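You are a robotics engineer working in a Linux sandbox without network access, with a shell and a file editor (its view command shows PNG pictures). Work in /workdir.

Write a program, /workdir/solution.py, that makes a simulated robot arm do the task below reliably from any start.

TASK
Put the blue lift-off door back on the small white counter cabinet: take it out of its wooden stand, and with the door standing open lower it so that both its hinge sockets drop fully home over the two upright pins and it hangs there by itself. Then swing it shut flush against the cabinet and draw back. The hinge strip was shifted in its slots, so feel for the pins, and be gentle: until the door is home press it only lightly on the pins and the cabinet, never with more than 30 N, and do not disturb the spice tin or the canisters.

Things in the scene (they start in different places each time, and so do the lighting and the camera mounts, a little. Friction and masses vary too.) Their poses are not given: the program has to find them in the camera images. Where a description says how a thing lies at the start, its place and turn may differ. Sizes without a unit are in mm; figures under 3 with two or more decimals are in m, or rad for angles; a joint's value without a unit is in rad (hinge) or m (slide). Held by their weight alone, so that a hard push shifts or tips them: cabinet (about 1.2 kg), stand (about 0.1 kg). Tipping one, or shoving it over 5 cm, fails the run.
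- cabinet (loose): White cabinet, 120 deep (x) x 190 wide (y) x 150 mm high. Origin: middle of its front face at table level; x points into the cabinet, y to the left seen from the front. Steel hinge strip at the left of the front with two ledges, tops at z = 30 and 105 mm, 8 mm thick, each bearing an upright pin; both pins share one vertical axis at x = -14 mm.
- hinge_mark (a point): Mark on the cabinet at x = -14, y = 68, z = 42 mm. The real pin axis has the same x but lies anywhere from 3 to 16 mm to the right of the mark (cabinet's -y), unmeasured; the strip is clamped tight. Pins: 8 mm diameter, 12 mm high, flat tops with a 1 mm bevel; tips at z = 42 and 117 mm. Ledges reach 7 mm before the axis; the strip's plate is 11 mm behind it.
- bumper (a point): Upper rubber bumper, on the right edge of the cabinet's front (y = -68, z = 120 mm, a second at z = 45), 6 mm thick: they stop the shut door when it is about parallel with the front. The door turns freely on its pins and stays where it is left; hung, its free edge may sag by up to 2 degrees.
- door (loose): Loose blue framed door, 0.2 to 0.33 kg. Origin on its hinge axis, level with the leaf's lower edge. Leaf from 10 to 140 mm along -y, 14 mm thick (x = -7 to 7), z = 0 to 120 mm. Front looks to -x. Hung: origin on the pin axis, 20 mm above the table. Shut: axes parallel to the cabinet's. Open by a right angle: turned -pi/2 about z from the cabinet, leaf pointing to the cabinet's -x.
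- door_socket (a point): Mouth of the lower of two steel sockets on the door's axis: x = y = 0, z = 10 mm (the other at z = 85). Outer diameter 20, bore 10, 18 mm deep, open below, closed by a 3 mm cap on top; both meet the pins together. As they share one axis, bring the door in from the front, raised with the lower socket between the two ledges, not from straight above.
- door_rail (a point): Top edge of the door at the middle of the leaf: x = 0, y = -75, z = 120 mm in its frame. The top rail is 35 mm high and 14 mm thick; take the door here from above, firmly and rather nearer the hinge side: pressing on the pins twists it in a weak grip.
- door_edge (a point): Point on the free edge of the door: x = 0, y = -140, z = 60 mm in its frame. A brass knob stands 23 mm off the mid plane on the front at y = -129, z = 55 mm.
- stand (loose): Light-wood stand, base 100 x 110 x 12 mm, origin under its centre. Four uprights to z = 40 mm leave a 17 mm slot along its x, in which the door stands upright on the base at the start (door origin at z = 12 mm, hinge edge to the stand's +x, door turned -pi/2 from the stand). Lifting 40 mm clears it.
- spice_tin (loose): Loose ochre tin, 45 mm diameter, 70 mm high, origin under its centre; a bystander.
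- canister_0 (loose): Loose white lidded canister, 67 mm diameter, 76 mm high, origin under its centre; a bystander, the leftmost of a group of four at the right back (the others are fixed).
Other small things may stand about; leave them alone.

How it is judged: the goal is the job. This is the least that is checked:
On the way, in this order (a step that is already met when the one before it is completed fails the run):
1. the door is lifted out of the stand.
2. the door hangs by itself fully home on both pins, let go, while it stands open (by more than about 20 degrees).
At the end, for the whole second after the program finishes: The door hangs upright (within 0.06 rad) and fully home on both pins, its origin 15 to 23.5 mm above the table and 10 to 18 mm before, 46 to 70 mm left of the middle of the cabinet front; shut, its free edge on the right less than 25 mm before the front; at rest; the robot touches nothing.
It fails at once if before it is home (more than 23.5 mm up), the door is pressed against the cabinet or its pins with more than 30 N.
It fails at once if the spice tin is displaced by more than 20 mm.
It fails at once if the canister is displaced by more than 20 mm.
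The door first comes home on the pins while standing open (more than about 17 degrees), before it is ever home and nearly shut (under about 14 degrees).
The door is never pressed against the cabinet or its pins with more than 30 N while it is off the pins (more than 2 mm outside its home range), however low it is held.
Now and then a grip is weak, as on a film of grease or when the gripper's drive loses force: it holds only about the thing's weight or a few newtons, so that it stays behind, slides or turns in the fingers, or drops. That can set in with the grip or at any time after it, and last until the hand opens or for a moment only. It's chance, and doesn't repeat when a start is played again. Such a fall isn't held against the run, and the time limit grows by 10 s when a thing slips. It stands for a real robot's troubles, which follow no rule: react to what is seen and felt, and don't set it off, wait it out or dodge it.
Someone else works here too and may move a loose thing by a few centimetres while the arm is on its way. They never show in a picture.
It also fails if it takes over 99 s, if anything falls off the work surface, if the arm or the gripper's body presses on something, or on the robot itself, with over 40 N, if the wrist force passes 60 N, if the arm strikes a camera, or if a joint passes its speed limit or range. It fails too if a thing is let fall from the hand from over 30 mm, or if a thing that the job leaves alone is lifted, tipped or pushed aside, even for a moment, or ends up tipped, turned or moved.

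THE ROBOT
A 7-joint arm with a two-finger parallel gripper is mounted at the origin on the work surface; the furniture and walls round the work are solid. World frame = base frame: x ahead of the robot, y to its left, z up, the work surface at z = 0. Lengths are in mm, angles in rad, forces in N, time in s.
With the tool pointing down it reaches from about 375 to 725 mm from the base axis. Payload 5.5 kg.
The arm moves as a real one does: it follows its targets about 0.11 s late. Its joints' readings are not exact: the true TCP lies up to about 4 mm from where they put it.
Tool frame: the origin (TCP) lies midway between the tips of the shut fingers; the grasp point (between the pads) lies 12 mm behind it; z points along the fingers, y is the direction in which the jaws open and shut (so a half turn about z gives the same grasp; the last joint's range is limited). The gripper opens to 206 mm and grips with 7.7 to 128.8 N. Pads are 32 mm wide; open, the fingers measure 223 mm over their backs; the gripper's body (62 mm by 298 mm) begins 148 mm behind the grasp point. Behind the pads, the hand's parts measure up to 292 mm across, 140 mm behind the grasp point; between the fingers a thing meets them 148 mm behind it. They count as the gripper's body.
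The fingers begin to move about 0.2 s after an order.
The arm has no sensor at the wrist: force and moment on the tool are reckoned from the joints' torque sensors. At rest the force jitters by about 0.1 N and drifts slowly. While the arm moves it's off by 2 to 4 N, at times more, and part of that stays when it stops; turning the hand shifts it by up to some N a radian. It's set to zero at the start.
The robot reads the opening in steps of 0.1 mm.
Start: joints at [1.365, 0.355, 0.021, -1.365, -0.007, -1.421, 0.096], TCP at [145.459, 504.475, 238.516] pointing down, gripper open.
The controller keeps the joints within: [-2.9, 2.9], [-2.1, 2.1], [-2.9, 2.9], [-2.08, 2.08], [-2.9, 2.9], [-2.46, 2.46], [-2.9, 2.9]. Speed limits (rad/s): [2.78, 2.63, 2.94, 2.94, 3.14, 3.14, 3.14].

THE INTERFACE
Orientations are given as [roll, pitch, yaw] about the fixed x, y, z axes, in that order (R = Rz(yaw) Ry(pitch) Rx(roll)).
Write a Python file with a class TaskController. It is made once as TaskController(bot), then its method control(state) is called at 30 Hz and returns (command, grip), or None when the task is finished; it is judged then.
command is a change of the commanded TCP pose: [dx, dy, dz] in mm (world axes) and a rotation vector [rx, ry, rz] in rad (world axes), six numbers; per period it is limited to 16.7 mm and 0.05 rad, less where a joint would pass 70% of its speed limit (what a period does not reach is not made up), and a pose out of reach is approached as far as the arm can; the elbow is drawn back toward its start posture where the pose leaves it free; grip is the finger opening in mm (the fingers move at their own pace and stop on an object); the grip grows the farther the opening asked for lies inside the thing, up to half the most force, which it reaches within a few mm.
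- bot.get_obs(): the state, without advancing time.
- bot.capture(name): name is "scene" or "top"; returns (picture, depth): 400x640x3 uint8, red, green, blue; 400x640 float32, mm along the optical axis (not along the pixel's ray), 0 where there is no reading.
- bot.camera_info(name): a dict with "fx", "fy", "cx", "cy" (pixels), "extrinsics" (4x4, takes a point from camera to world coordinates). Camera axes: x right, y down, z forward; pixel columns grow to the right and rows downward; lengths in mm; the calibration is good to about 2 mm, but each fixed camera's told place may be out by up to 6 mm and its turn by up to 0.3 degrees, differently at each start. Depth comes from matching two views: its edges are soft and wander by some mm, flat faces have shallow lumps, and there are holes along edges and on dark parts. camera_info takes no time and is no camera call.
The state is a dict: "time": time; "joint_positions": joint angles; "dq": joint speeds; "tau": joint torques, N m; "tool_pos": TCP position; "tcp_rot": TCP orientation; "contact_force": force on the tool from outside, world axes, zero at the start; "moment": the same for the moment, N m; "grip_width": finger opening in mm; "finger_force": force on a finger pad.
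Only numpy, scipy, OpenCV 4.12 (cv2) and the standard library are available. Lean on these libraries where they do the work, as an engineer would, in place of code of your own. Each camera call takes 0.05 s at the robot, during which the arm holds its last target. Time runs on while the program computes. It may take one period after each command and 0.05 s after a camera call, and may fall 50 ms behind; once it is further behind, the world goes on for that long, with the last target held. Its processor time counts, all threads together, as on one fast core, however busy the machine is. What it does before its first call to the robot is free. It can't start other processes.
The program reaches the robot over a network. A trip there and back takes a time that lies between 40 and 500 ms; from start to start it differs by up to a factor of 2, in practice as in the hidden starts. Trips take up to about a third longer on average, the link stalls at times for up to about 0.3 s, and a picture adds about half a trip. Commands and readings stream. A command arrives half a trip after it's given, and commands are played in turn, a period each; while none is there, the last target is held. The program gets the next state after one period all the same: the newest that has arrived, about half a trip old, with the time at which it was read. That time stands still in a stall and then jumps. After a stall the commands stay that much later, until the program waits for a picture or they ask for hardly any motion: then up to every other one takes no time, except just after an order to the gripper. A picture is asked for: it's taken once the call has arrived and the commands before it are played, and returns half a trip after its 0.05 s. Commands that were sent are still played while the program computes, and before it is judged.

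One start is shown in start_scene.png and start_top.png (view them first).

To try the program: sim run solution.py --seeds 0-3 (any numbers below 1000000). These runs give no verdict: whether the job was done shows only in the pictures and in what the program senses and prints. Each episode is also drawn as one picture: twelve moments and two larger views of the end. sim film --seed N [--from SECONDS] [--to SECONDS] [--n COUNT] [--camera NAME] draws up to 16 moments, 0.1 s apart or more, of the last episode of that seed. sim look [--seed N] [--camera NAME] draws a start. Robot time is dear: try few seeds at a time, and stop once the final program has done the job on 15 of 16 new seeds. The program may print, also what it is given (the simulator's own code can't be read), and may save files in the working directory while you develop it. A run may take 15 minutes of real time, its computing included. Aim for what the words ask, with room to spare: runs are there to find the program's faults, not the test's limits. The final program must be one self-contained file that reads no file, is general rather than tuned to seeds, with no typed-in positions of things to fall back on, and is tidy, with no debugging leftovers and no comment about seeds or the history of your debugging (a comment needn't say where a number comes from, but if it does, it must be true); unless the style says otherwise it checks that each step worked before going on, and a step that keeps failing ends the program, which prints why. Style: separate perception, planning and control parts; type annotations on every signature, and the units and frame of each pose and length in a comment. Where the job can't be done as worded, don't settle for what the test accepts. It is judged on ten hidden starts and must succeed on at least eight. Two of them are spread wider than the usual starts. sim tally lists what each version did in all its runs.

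View /workdir/start_scene.png

View /workdir/start_top.png

```bash
cd /workdir; ls -la; sim --help; sim run --help; sim look --help; sim film --help; nproc; python3 -c "import matplotlib; print(matplotlib.__version__)"
```

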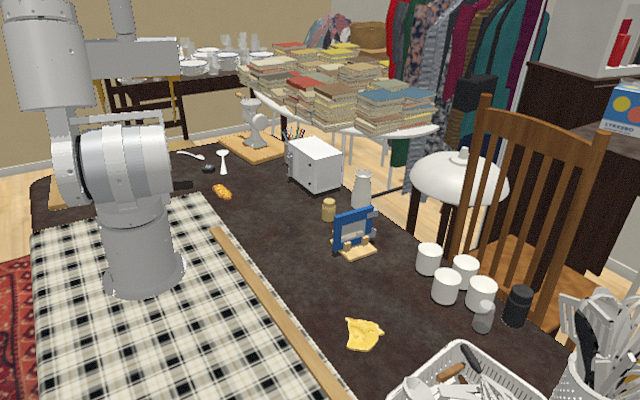

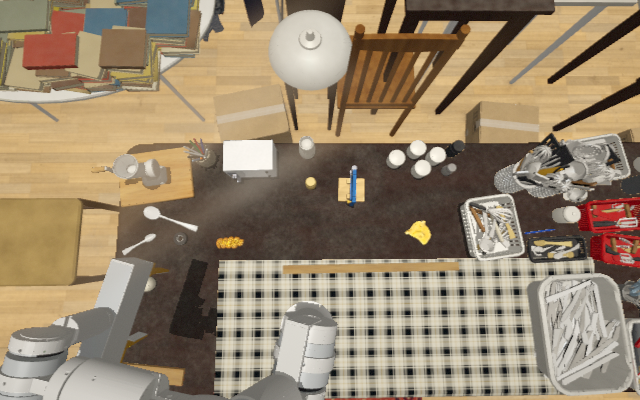

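```text
total 904
drwxr-xr-x  3 agent agent   4096 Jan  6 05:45 .
drwxr-xr-x 23 root  root    4096 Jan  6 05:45 ..
drwxr-xr-x  2 agent agent   4096 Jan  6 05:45 pics
-rw-r--r--  1 agent agent 501480 Jan  1  1970 start_scene.png
-rw-r--r--  1 agent agent 407629 Jan  1  1970 start_top.png
usage: sim [-h] {run,look,film,tally} ...

positional arguments:
  {run,look,film,tally}

options:
  -h, --help            show this help message and exit
usage: sim run [-h] [--seeds SEEDS] [--film] program

positional arguments:
  program

options:
  -h, --help     show this help message and exit
  --seeds SEEDS
  --film
usage: sim look [-h] [--seed SEED] [--camera CAMERA]

options:
  -h, --help       show this help message and exit
  --seed SEED
  --camera CAMERA
usage: sim film [-h] [--seed SEED] [--from START] [--to STOP] [--n N]
                [--camera CAMERA]

options:
  -h, --help       show this help message and exit
  --seed SEED
  --from START
  --to STOP
  --n N
  --camera CAMERA
4
Traceback (most recent call last):
  File "<string>", line 1, in <module>
    import matplotlib; print(matplotlib.__version__)
    ^^^^^^^^^^^^^^^^^
ModuleNotFoundError: No module named 'matplotlib'
```

```bash
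cd /workdir; mkdir -p data; cat > cap.py <<'E'
import numpy as np, pickle, time, os
class TaskController:
    def __init__(s, bot):
        s.bot=bot; s.n=0
    def control(s, st):
        d={'st':st}
        for c in ('scene','top'):
            d[c+'_info']=s.bot.camera_info(c)
            d[c]=[]
            for i in range(3):
                d[c].append(s.bot.capture(c)); print(c, s.bot.get_obs()['time'])
        print(st, d['top_info'], d['scene_info'])
        key='%.3f'%d['top_info']['extrinsics'][0][3]
        pickle.dump(d,open('data/cap_%s.pkl'%key,'wb')); print(key)
        return None
E
time sim run cap.py --seeds 0-3; ls data pics; python3 -c "import cv2,scipy,numpy;print(cv2.__version__,scipy.__version__,numpy.__version__)"
```

```text
seed 0: ran (2.28 s)
  peaks (forces smoothed over 0.04 s; joint_speed as a share of its limit): {'wrist_N': 0.08, 'joint_speed': 0.0}
  printed:
    scene 0.125
    scene 0.2667
    scene 0.4667
    top 0.6333
    top 0.7917
    top 0.95
    {'time': 0.0, 'joint_positions': array([ 1.36449433,  0.35517212,  0.02126884, -1.36592472, -0.00733173,
           -1.42151608,  0.09551085]), 'dq': array([-7.05959032e-04, -3.84932727e-04, -8.64667132e-04,  9.78414936e-06,
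            5.67192018e-04,  1.37121087e-03, -2.57108349e-04]), 'tau': array([-2.14715631e-02, -7.35261438e+01, -3.61956674e+00,  3.79328709e+01,
           -2.17323675e+00,  4.00639244e-02,  2.11638129e-02]), 'tool_pos': array([145.31843493, 504.09093942, 238.10398191]), 'tcp_rot': array([-3.14153656e+00,  9.52065346e-04,  1.29002259e+00]), 'contact_force': array([0., 0., 0.]), 'moment': array([-0.0016267 , -0.00105221, -0.00244682]), 'finger_force': 0.0, 'grip_width': 205.547} {'fx': 340.4560522324561, 'fy': 340.4560522324561, 'cx': 322.7677137901203, 'cy': 196.62025379011047, 'extrinsics': array([[ 2.63937122e-03, -9.90891721e-01,  1.34635174e-01,
             3.43757344e+02],
           [-9.99994505e-01, -2.88538525e-03, -1.63217106e-03,
            -3.21780492e+01],
           [ 2.00577914e-03, -1.34630126e-01, -9.90893892e-01,
             1.40528883e+03],
           [ 0.00000000e+00,  0.00000000e+00,  0.00000000e+00,
             1.00000000e+00]])} {'fx': 423.4100244991002, 'fy': 423.4100244991002, 'cx': 312.79352675423314, 'cy': 197.13203091043073, 'extrinsics': array([[ 8.38667304e-01, -2.92550336e-01,  4.59403368e-01,
            -8.80262042e+01],
           [-5.43901813e-01, -4.05846479e-01,  7.34479036e-01,
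            -9.96283295e+02],
           [-2.84248490e-02, -8.65853877e-01, -4.99488830e-01,
             7.37440171e+02],
           [ 0.00000000e+00,  0.00000000e+00,  0.00000000e+00,
             1.00000000e+00]])}
    343.757
seed 1: ran (2.37 s)
  peaks (forces smoothed over 0.04 s; joint_speed as a share of its limit): {'wrist_N': 0.08, 'joint_speed': 0.0}
  printed:
    scene 0.125
    scene 0.3167
    scene 0.4917
    top 0.675
    top 0.85
    top 1.025
    {'time': 0.0, 'joint_positions': array([ 1.36450119,  0.3551784 ,  0.02125928, -1.36593154, -0.00732979,
           -1.42149795,  0.0954973 ]), 'dq': array([-5.94751698e-04, -1.02505915e-04,  5.86248532e-04,  6.67681285e-04,
            6.62653143e-04,  7.93957984e-04, -3.92329111e-05]), 'tau': array([-1.83891361e-02, -7.35032076e+01, -3.60854048e+00,  3.79601738e+01,
           -2.15280549e+00,  4.88730262e-02,  2.08046939e-02]), 'tool_pos': array([145.3195022 , 504.09411327, 238.09856288]), 'tcp_rot': array([-3.14153734e+00,  9.47007644e-04,  1.29003379e+00]), 'contact_force': array([0., 0., 0.]), 'moment': array([ 0.00241454, -0.00552436,  0.00163444]), 'finger_force': 0.0, 'grip_width': 205.547} {'fx': 340.4560522324561, 'fy': 340.4560522324561, 'cx': 322.7677137901203, 'cy': 196.62025379011047, 'extrinsics': array([[-1.92057070e-02, -9.93722627e-01,  1.10211081e-01,
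             3.43533574e+02],
           [-9.99805432e-01,  1.85924687e-02, -6.58929446e-03,
            -4.28686438e+01],
           [ 4.49883492e-03, -1.10316190e-01, -9.93886361e-01,
             1.40080508e+03],
           [ 0.00000000e+00,  0.00000000e+00,  0.00000000e+00,
             1.00000000e+00]])} {'fx': 423.4100244991002, 'fy': 423.4100244991002, 'cx': 312.79352675423314, 'cy': 197.13203091043073, 'extrinsics': array([[ 8.40692570e-01, -2.71933102e-01,  4.68282383e-01,
            -7.18551011e+01],
           [-5.41506721e-01, -4.18105412e-01,  7.29354739e-01,
            -9.77898458e+02],
           [-2.54429805e-03, -8.66741168e-01, -4.98751716e-01,
             7.40109315e+02],
           [ 0.00000000e+00,  0.00000000e+00,  0.00000000e+00,
             1.00000000e+00]])}
    343.534
seed 2: ran (2.43 s)
  peaks (forces smoothed over 0.04 s; joint_speed as a share of its limit): {'wrist_N': 0.08, 'joint_speed': 0.0}
  printed:
    scene 0.1417
    scene 0.3417
    scene 0.525
    top 0.7083
    top 0.9083
    top 1.0833
    {'time': 0.0, 'joint_positions': array([ 1.36451042,  0.35517863,  0.02126369, -1.36592536, -0.00733725,
           -1.42149244,  0.09550187]), 'dq': array([ 0.00052859,  0.00020092,  0.0002209 , -0.00054464,  0.00056877,
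            0.00040592, -0.00027431]), 'tau': array([-2.18853407e-02, -7.35242604e+01, -3.64282042e+00,  3.79326207e+01,
           -2.16695314e+00,  4.16205706e-02, -3.64529705e-03]), 'tool_pos': array([145.31721044, 504.10161468, 238.10092745]), 'tcp_rot': array([-3.14154207e+00,  9.35020024e-04,  1.29004365e+00]), 'contact_force': array([0., 0., 0.]), 'moment': array([ 0.00060809,  0.00317247, -0.00172784]), 'finger_force': 0.0, 'grip_width': 205.547} {'fx': 340.4560522324561, 'fy': 340.4560522324561, 'cx': 322.7677137901203, 'cy': 196.62025379011047, 'extrinsics': array([[-2.92255623e-02, -9.90967735e-01,  1.30877100e-01,
             3.29805497e+02],
           [-9.99550508e-01,  2.98485795e-02,  2.80074688e-03,
            -5.03932094e+01],
           [-6.68194531e-03, -1.30736418e-01, -9.91394644e-01,
             1.42967405e+03],
           [ 0.00000000e+00,  0.00000000e+00,  0.00000000e+00,
             1.00000000e+00]])} {'fx': 423.4100244991002, 'fy': 423.4100244991002, 'cx': 312.79352675423314, 'cy': 197.13203091043073, 'extrinsics': array([[ 8.44655199e-01, -2.67349293e-01,  4.63769286e-01,
            -9.26911605e+01],
           [-5.35295577e-01, -4.28354772e-01,  7.27990958e-01,
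            -9.96583265e+02],
           [ 4.02991934e-03, -8.63154995e-01, -5.04922979e-01,
             7.46032336e+02],
           [ 0.00000000e+00,  0.00000000e+00,  0.00000000e+00,
             1.00000000e+00]])}
    329.805
seed 3: ran (2.49 s)
  peaks (forces smoothed over 0.04 s; joint_speed as a share of its limit): {'wrist_N': 0.08, 'joint_speed': 0.0}
  printed:
    scene 0.1417
    scene 0.3417
    scene 0.5417
    top 0.75
    top 0.9417
    top 1.1417
    {'time': 0.0, 'joint_positions': array([ 1.36450377,  0.3551774 ,  0.02125684, -1.36592614, -0.00732057,
           -1.42150156,  0.09550403]), 'dq': array([ 0.00013163,  0.00035101, -0.00038492, -0.00036757,  0.00020033,
           -0.00024602, -0.00037348]), 'tau': array([ 1.40086512e-03, -7.35144659e+01, -3.63084569e+00,  3.79116742e+01,
           -2.16754944e+00,  5.49333077e-02,  2.55915737e-02]), 'tool_pos': array([145.31540762, 504.09582291, 238.1005746 ]), 'tcp_rot': array([-3.14152887e+00,  9.45033315e-04,  1.29002594e+00]), 'contact_force': array([0., 0., 0.]), 'moment': array([-0.00160698, -0.002234  , -0.00341617]), 'finger_force': 0.0, 'grip_width': 205.547} {'fx': 340.4560522324561, 'fy': 340.4560522324561, 'cx': 322.7677137901203, 'cy': 196.62025379011047, 'extrinsics': array([[-1.24356524e-02, -9.92982135e-01,  1.17608821e-01,
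             3.45055807e+02],
           [-9.99914148e-01,  1.28349609e-02,  2.63842545e-03,
            -5.08193308e+01],
           [-4.12941396e-03, -1.17565914e-01, -9.93056496e-01,
             1.42459096e+03],
           [ 0.00000000e+00,  0.00000000e+00,  0.00000000e+00,
             1.00000000e+00]])} {'fx': 423.4100244991002, 'fy': 423.4100244991002, 'cx': 312.79352675423314, 'cy': 197.13203091043073, 'extrinsics': array([[ 8.57404695e-01, -2.39397846e-01,  4.55572015e-01,
            -8.31381790e+01],
           [-5.14104214e-01, -4.38911270e-01,  7.36921810e-01,
            -9.84907133e+02],
           [ 2.35381980e-02, -8.66051713e-01, -4.99400024e-01,
             7.50296341e+02],
           [ 0.00000000e+00,  0.00000000e+00,  0.00000000e+00,
             1.00000000e+00]])}
    345.056
4 run
data:
cap_329.805.pkl
cap_343.534.pkl
cap_343.757.pkl
cap_345.056.pkl

pics:
4.12.0 1.16.1 2.3.5

real	0m13.592s
user	0m0.027s
sys	0m0.004s
```

```bash
cd /workdir; ls pics/*; cat > viz.py <<'E'
import numpy as np, pickle, glob, cv2, sys
def cloud(dep,info):
    v,u=np.mgrid[:400,:640]
    P=np.stack([(u-info['cx'])/info['fx']*dep,(v-info['cy'])/info['fy']*dep,dep],-1)
    T=info['extrinsics']; return P@T[:3,:3].T+T[:3,3]
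if __name__=='__main__':
  fs=sorted(glob.glob('data/cap_*'))
  for c,(x0,x1,y0,y1) in (('top',(200,420,120,240)),('scene',(240,460,120,280))):
    rows=[]
    for f in fs[:4]:
        d=pickle.load(open(f,'rb')); im,dep=d[c][0]
        P=cloud(dep,d[c+'_info'])
        z=cv2.applyColorMap(np.clip((P[...,2]+10)*1.4,0,255).astype(np.uint8),cv2.COLORMAP_TURBO); z[dep==0]=0
        rows.append(cv2.resize(np.hstack([im[y0:y1,x0:x1,::-1],z[y0:y1,x0:x1]]),None,fx=3,fy=3,interpolation=cv2.INTER_NEAREST))
        print(c,np.std((d[c][0][1]-d[c][1][1])[(d[c][0][1]>0)&(d[c][1][1]>0)&(P[...,2]>-20)]),np.median(np.abs(d[c][0][1]-d[c][1][1])[y0:y1,x0:x1]))
    cv2.imwrite(f'v_{c}.png',np.vstack(rows))
E
python3 viz.py
```

View /workdir/v_top.png

View /workdir/v_scene.png

```text
top 5.0775495 3.4327393
top 4.834713 3.2623901
top 4.9601693 3.359436
top 5.50459 3.3432617
scene 9.070946 3.6415405
scene 9.019741 3.5162354
scene 9.338019 3.4559937
scene 8.890912 3.468933
ls: cannot access 'pics/*': No such file or directory
```

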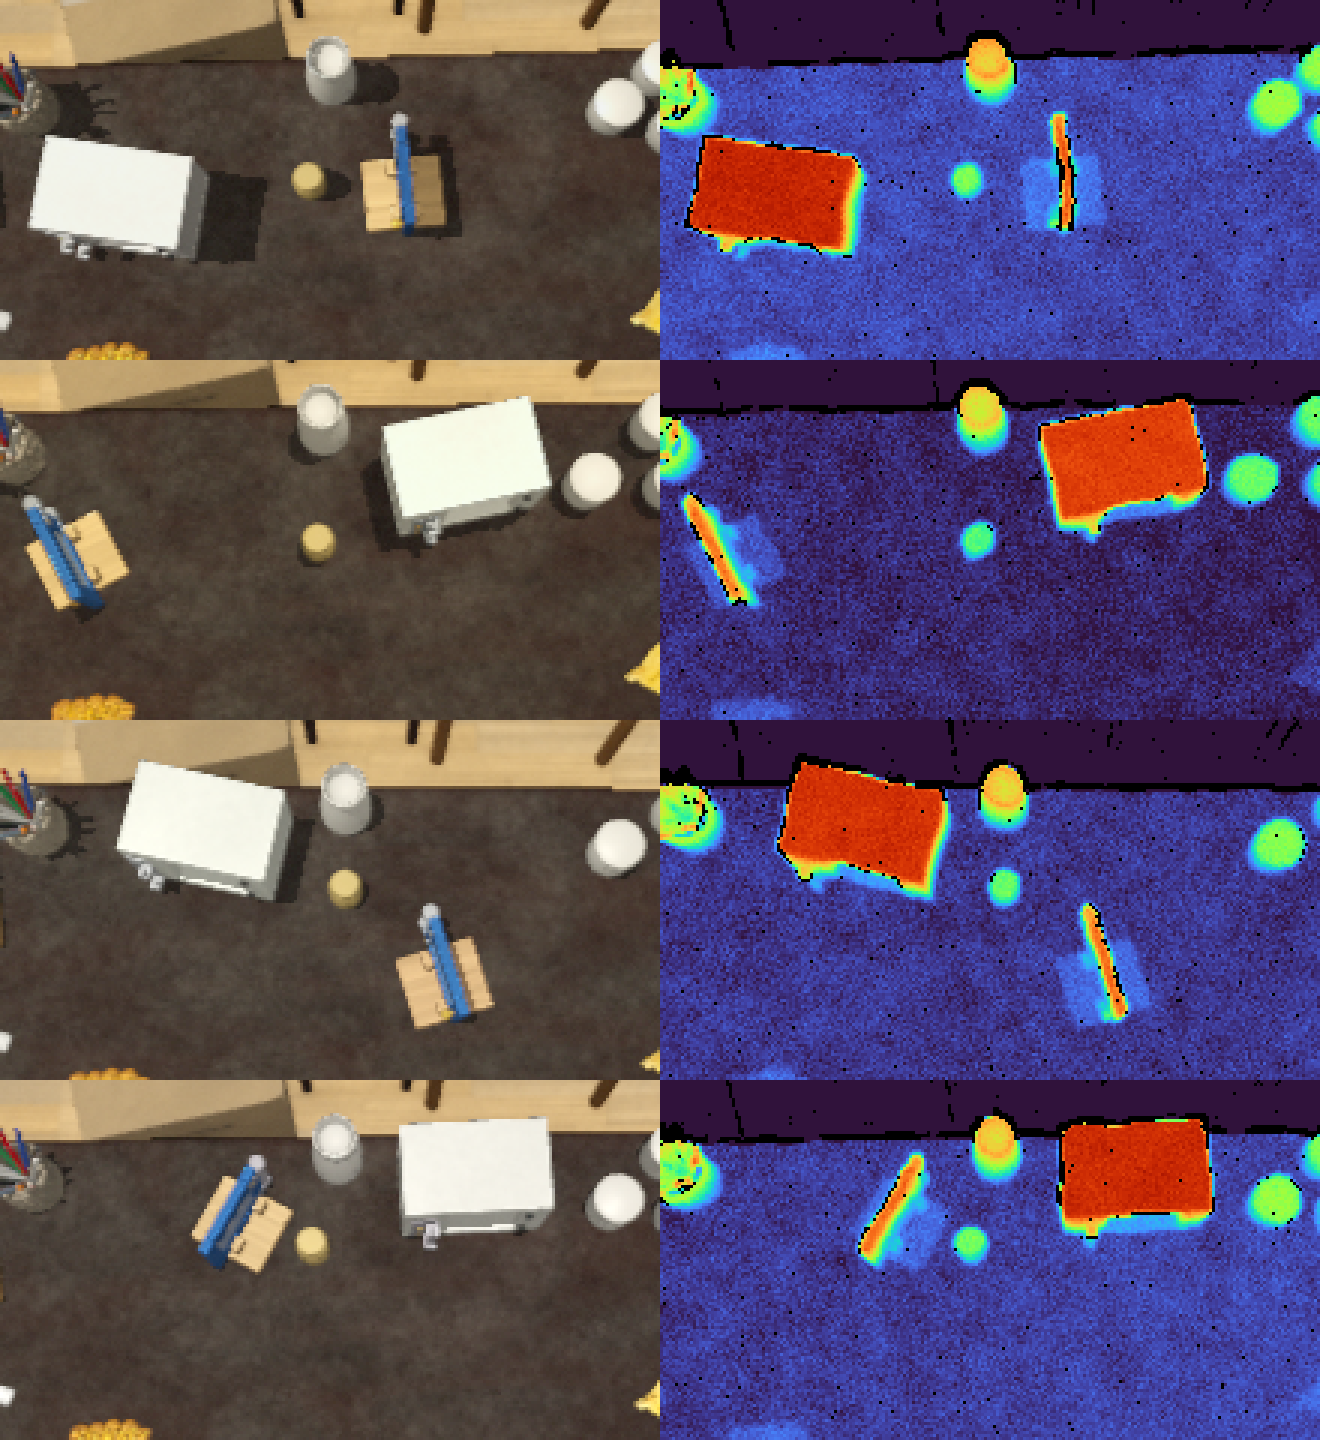

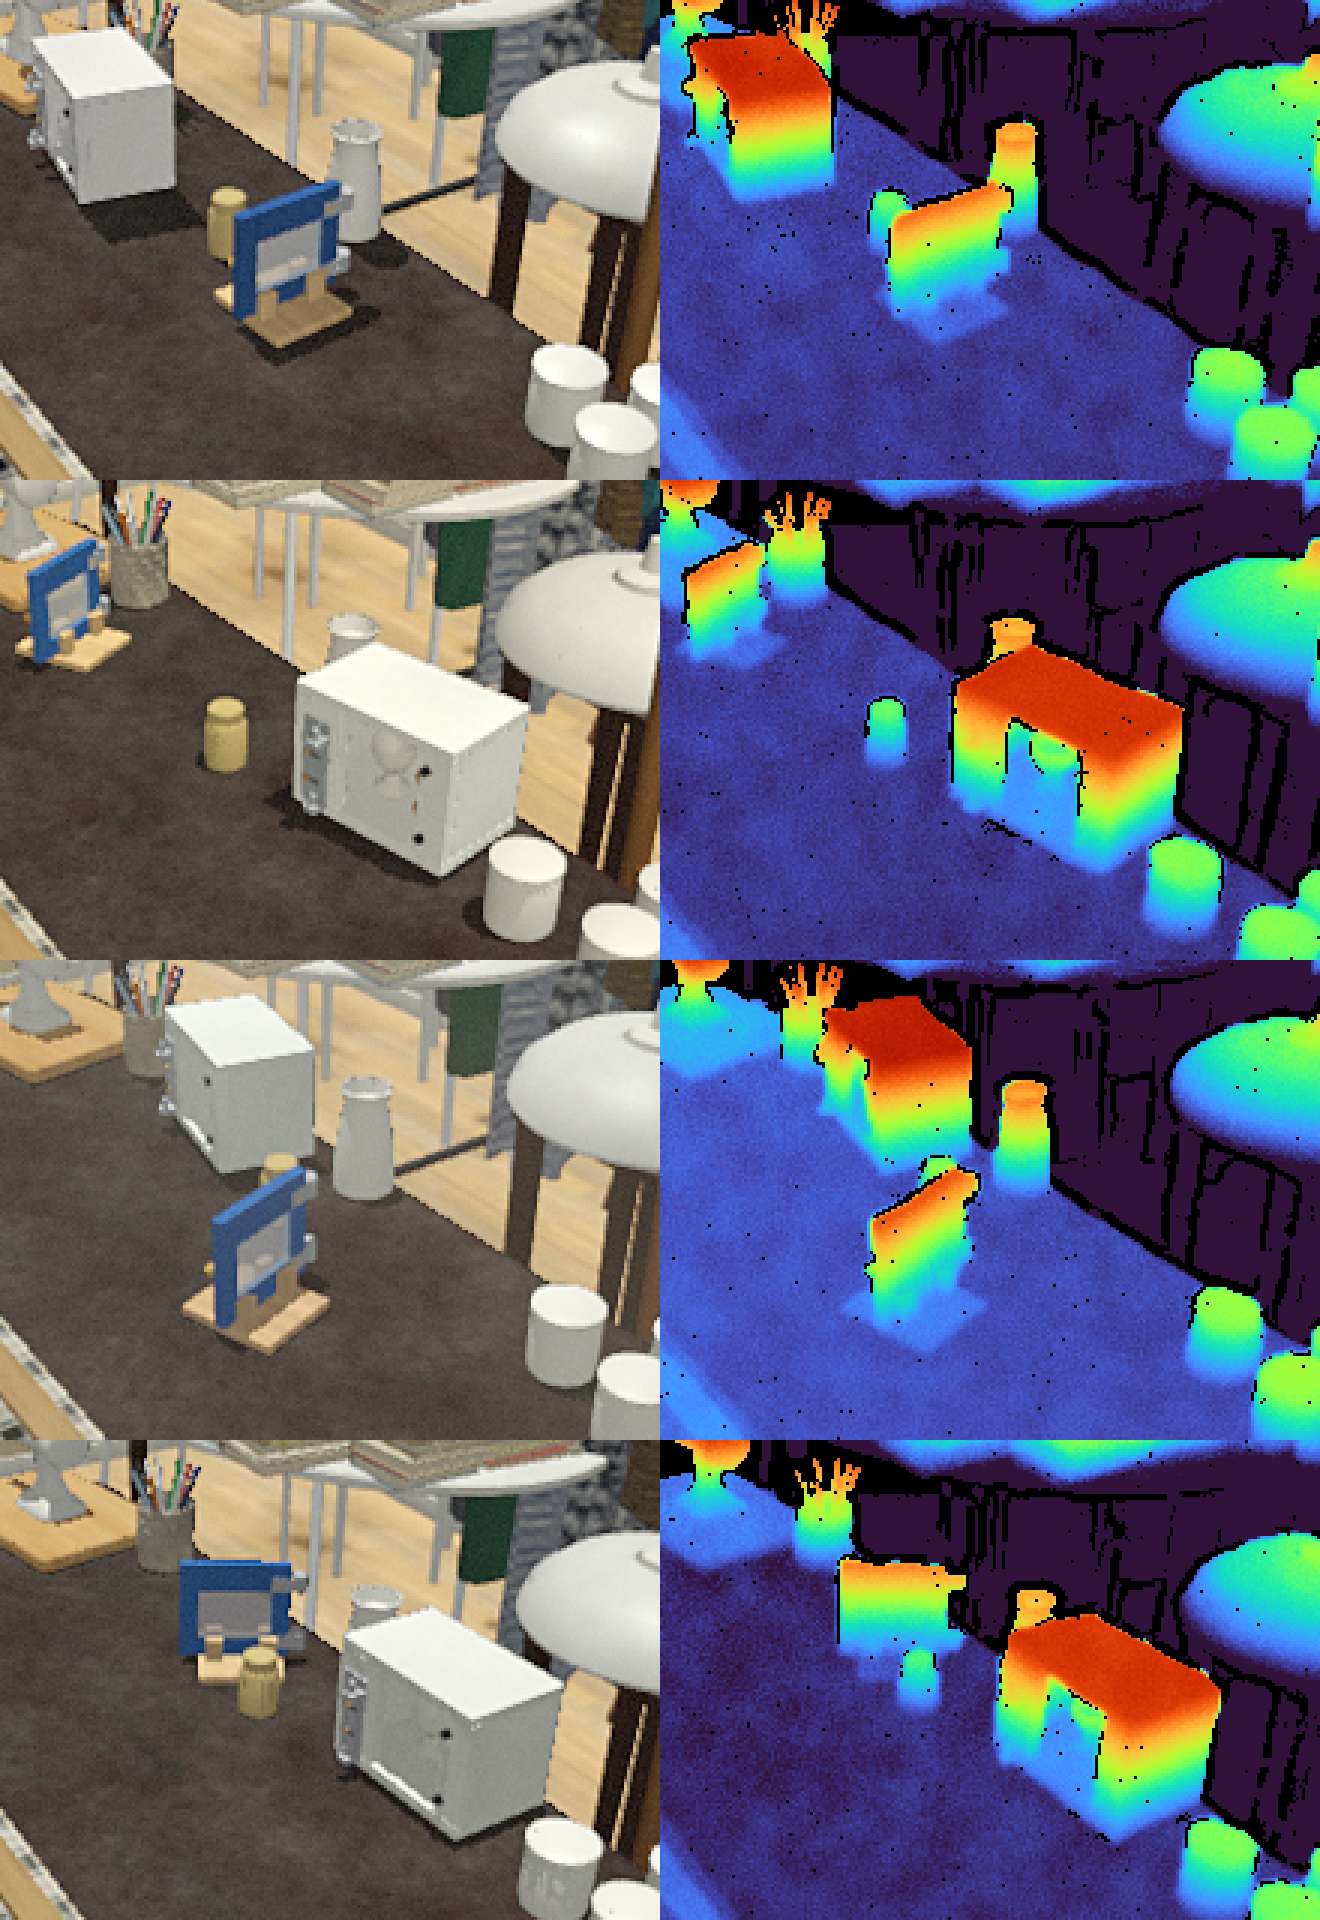

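```bash
cd /workdir; sim look --seed 1 --camera foo; sim look --seed 7; cat > t.py <<'E'
from viz import *
from scipy.optimize import least_squares
for f in sorted(glob.glob('data/cap_*')):
    d=pickle.load(open(f,'rb'))
    for c in('top','scene'):
        dep=np.median([x[1] for x in d[c]],0);P=cloud(dep,d[c+'_info'])
        m=(dep>0)&(abs(P[...,2])<20)&(P[...,0]>330)&(P[...,0]<690)&(abs(P[...,1])<550)
        p=P[m];A=np.c_[np.ones(len(p)),p[:,0]-550,p[:,1]]
        r=least_squares(lambda x:A@x-p[:,2],[0,0,0],loss='cauchy',f_scale=2)
        m=(dep>0)&(abs(P[...,2]-150)<12)&(P[...,0]>480)&(P[...,0]<750)&(abs(P[...,1])<330)
        m=cv2.erode(m.astype('u1'),np.ones((7,7)))>0
        p=P[m];A=np.c_[np.ones(len(p)),p[:,0]-550,p[:,1]]
        print(c,r.x.round(4),np.median(abs(r.fun)),'cab top',np.median(p[:,2]-A@r.x),np.median(p,0))
fs=sorted(glob.glob('data/cap_*'))
av=lambda f,c:np.mean([x[0] for x in pickle.load(open(f,'rb'))[c]],0).astype('u1')[...,::-1]
z=lambda i:cv2.resize(i,(600,600),interpolation=cv2.INTER_CUBIC)
cv2.imwrite('v.png',np.vstack([np.hstack([z(av(fs[1],'scene')[170:250,330:410]),z(av(fs[0],'scene')[165:245,300:380])]),np.hstack([z(av(fs[1],'top')[125:185,322:382]),z(av(fs[1],'scene')[0:160,40:200])])]))
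E
python3 t.py
```

View /workdir/v.png

```text
picture: /workdir/pics/look_2.png
top [3.8497e+00 1.9000e-03 2.7000e-03] 1.7678634413877523 cab top 150.155955834071 [555.04712997 258.90225179 154.72614698]
scene [ 0.7635 -0.      0.0046] 1.1584703487724917 cab top 151.02125202519713 [537.77251678 240.47240685 152.83364959]
top [-4.6969e+00 -1.9000e-03  3.6000e-03] 1.7578659141794741 cab top 150.39959199269381 [ 648.64958    -171.35992414  144.90152488]
scene [-0.2188  0.0012  0.0029] 1.0958811085973605 cab top 150.01858605581356 [ 645.60565724 -200.04797033  149.31687183]
top [-6.409e-01 -1.600e-03  1.000e-04] 1.6883121209280423 cab top 150.417221945042 [679.84340864 180.43114342 149.60403087]
scene [ 6.0356e+00 -3.8000e-03  4.4000e-03] 1.095596868535856 cab top 150.6263915079541 [662.57006624 142.48941475 156.9217951 ]
top [ 1.4541 -0.0015 -0.0041] 1.7234679843179253 cab top 150.19304430597072 [ 677.04579205 -181.83294221  152.22437912]
scene [-3.8047e+00  1.9000e-03 -3.0000e-03] 1.137174833493443 cab top 151.15062393125234 [ 666.31846794 -200.58254847  148.17503614]
refused: cameras: scene, top
```

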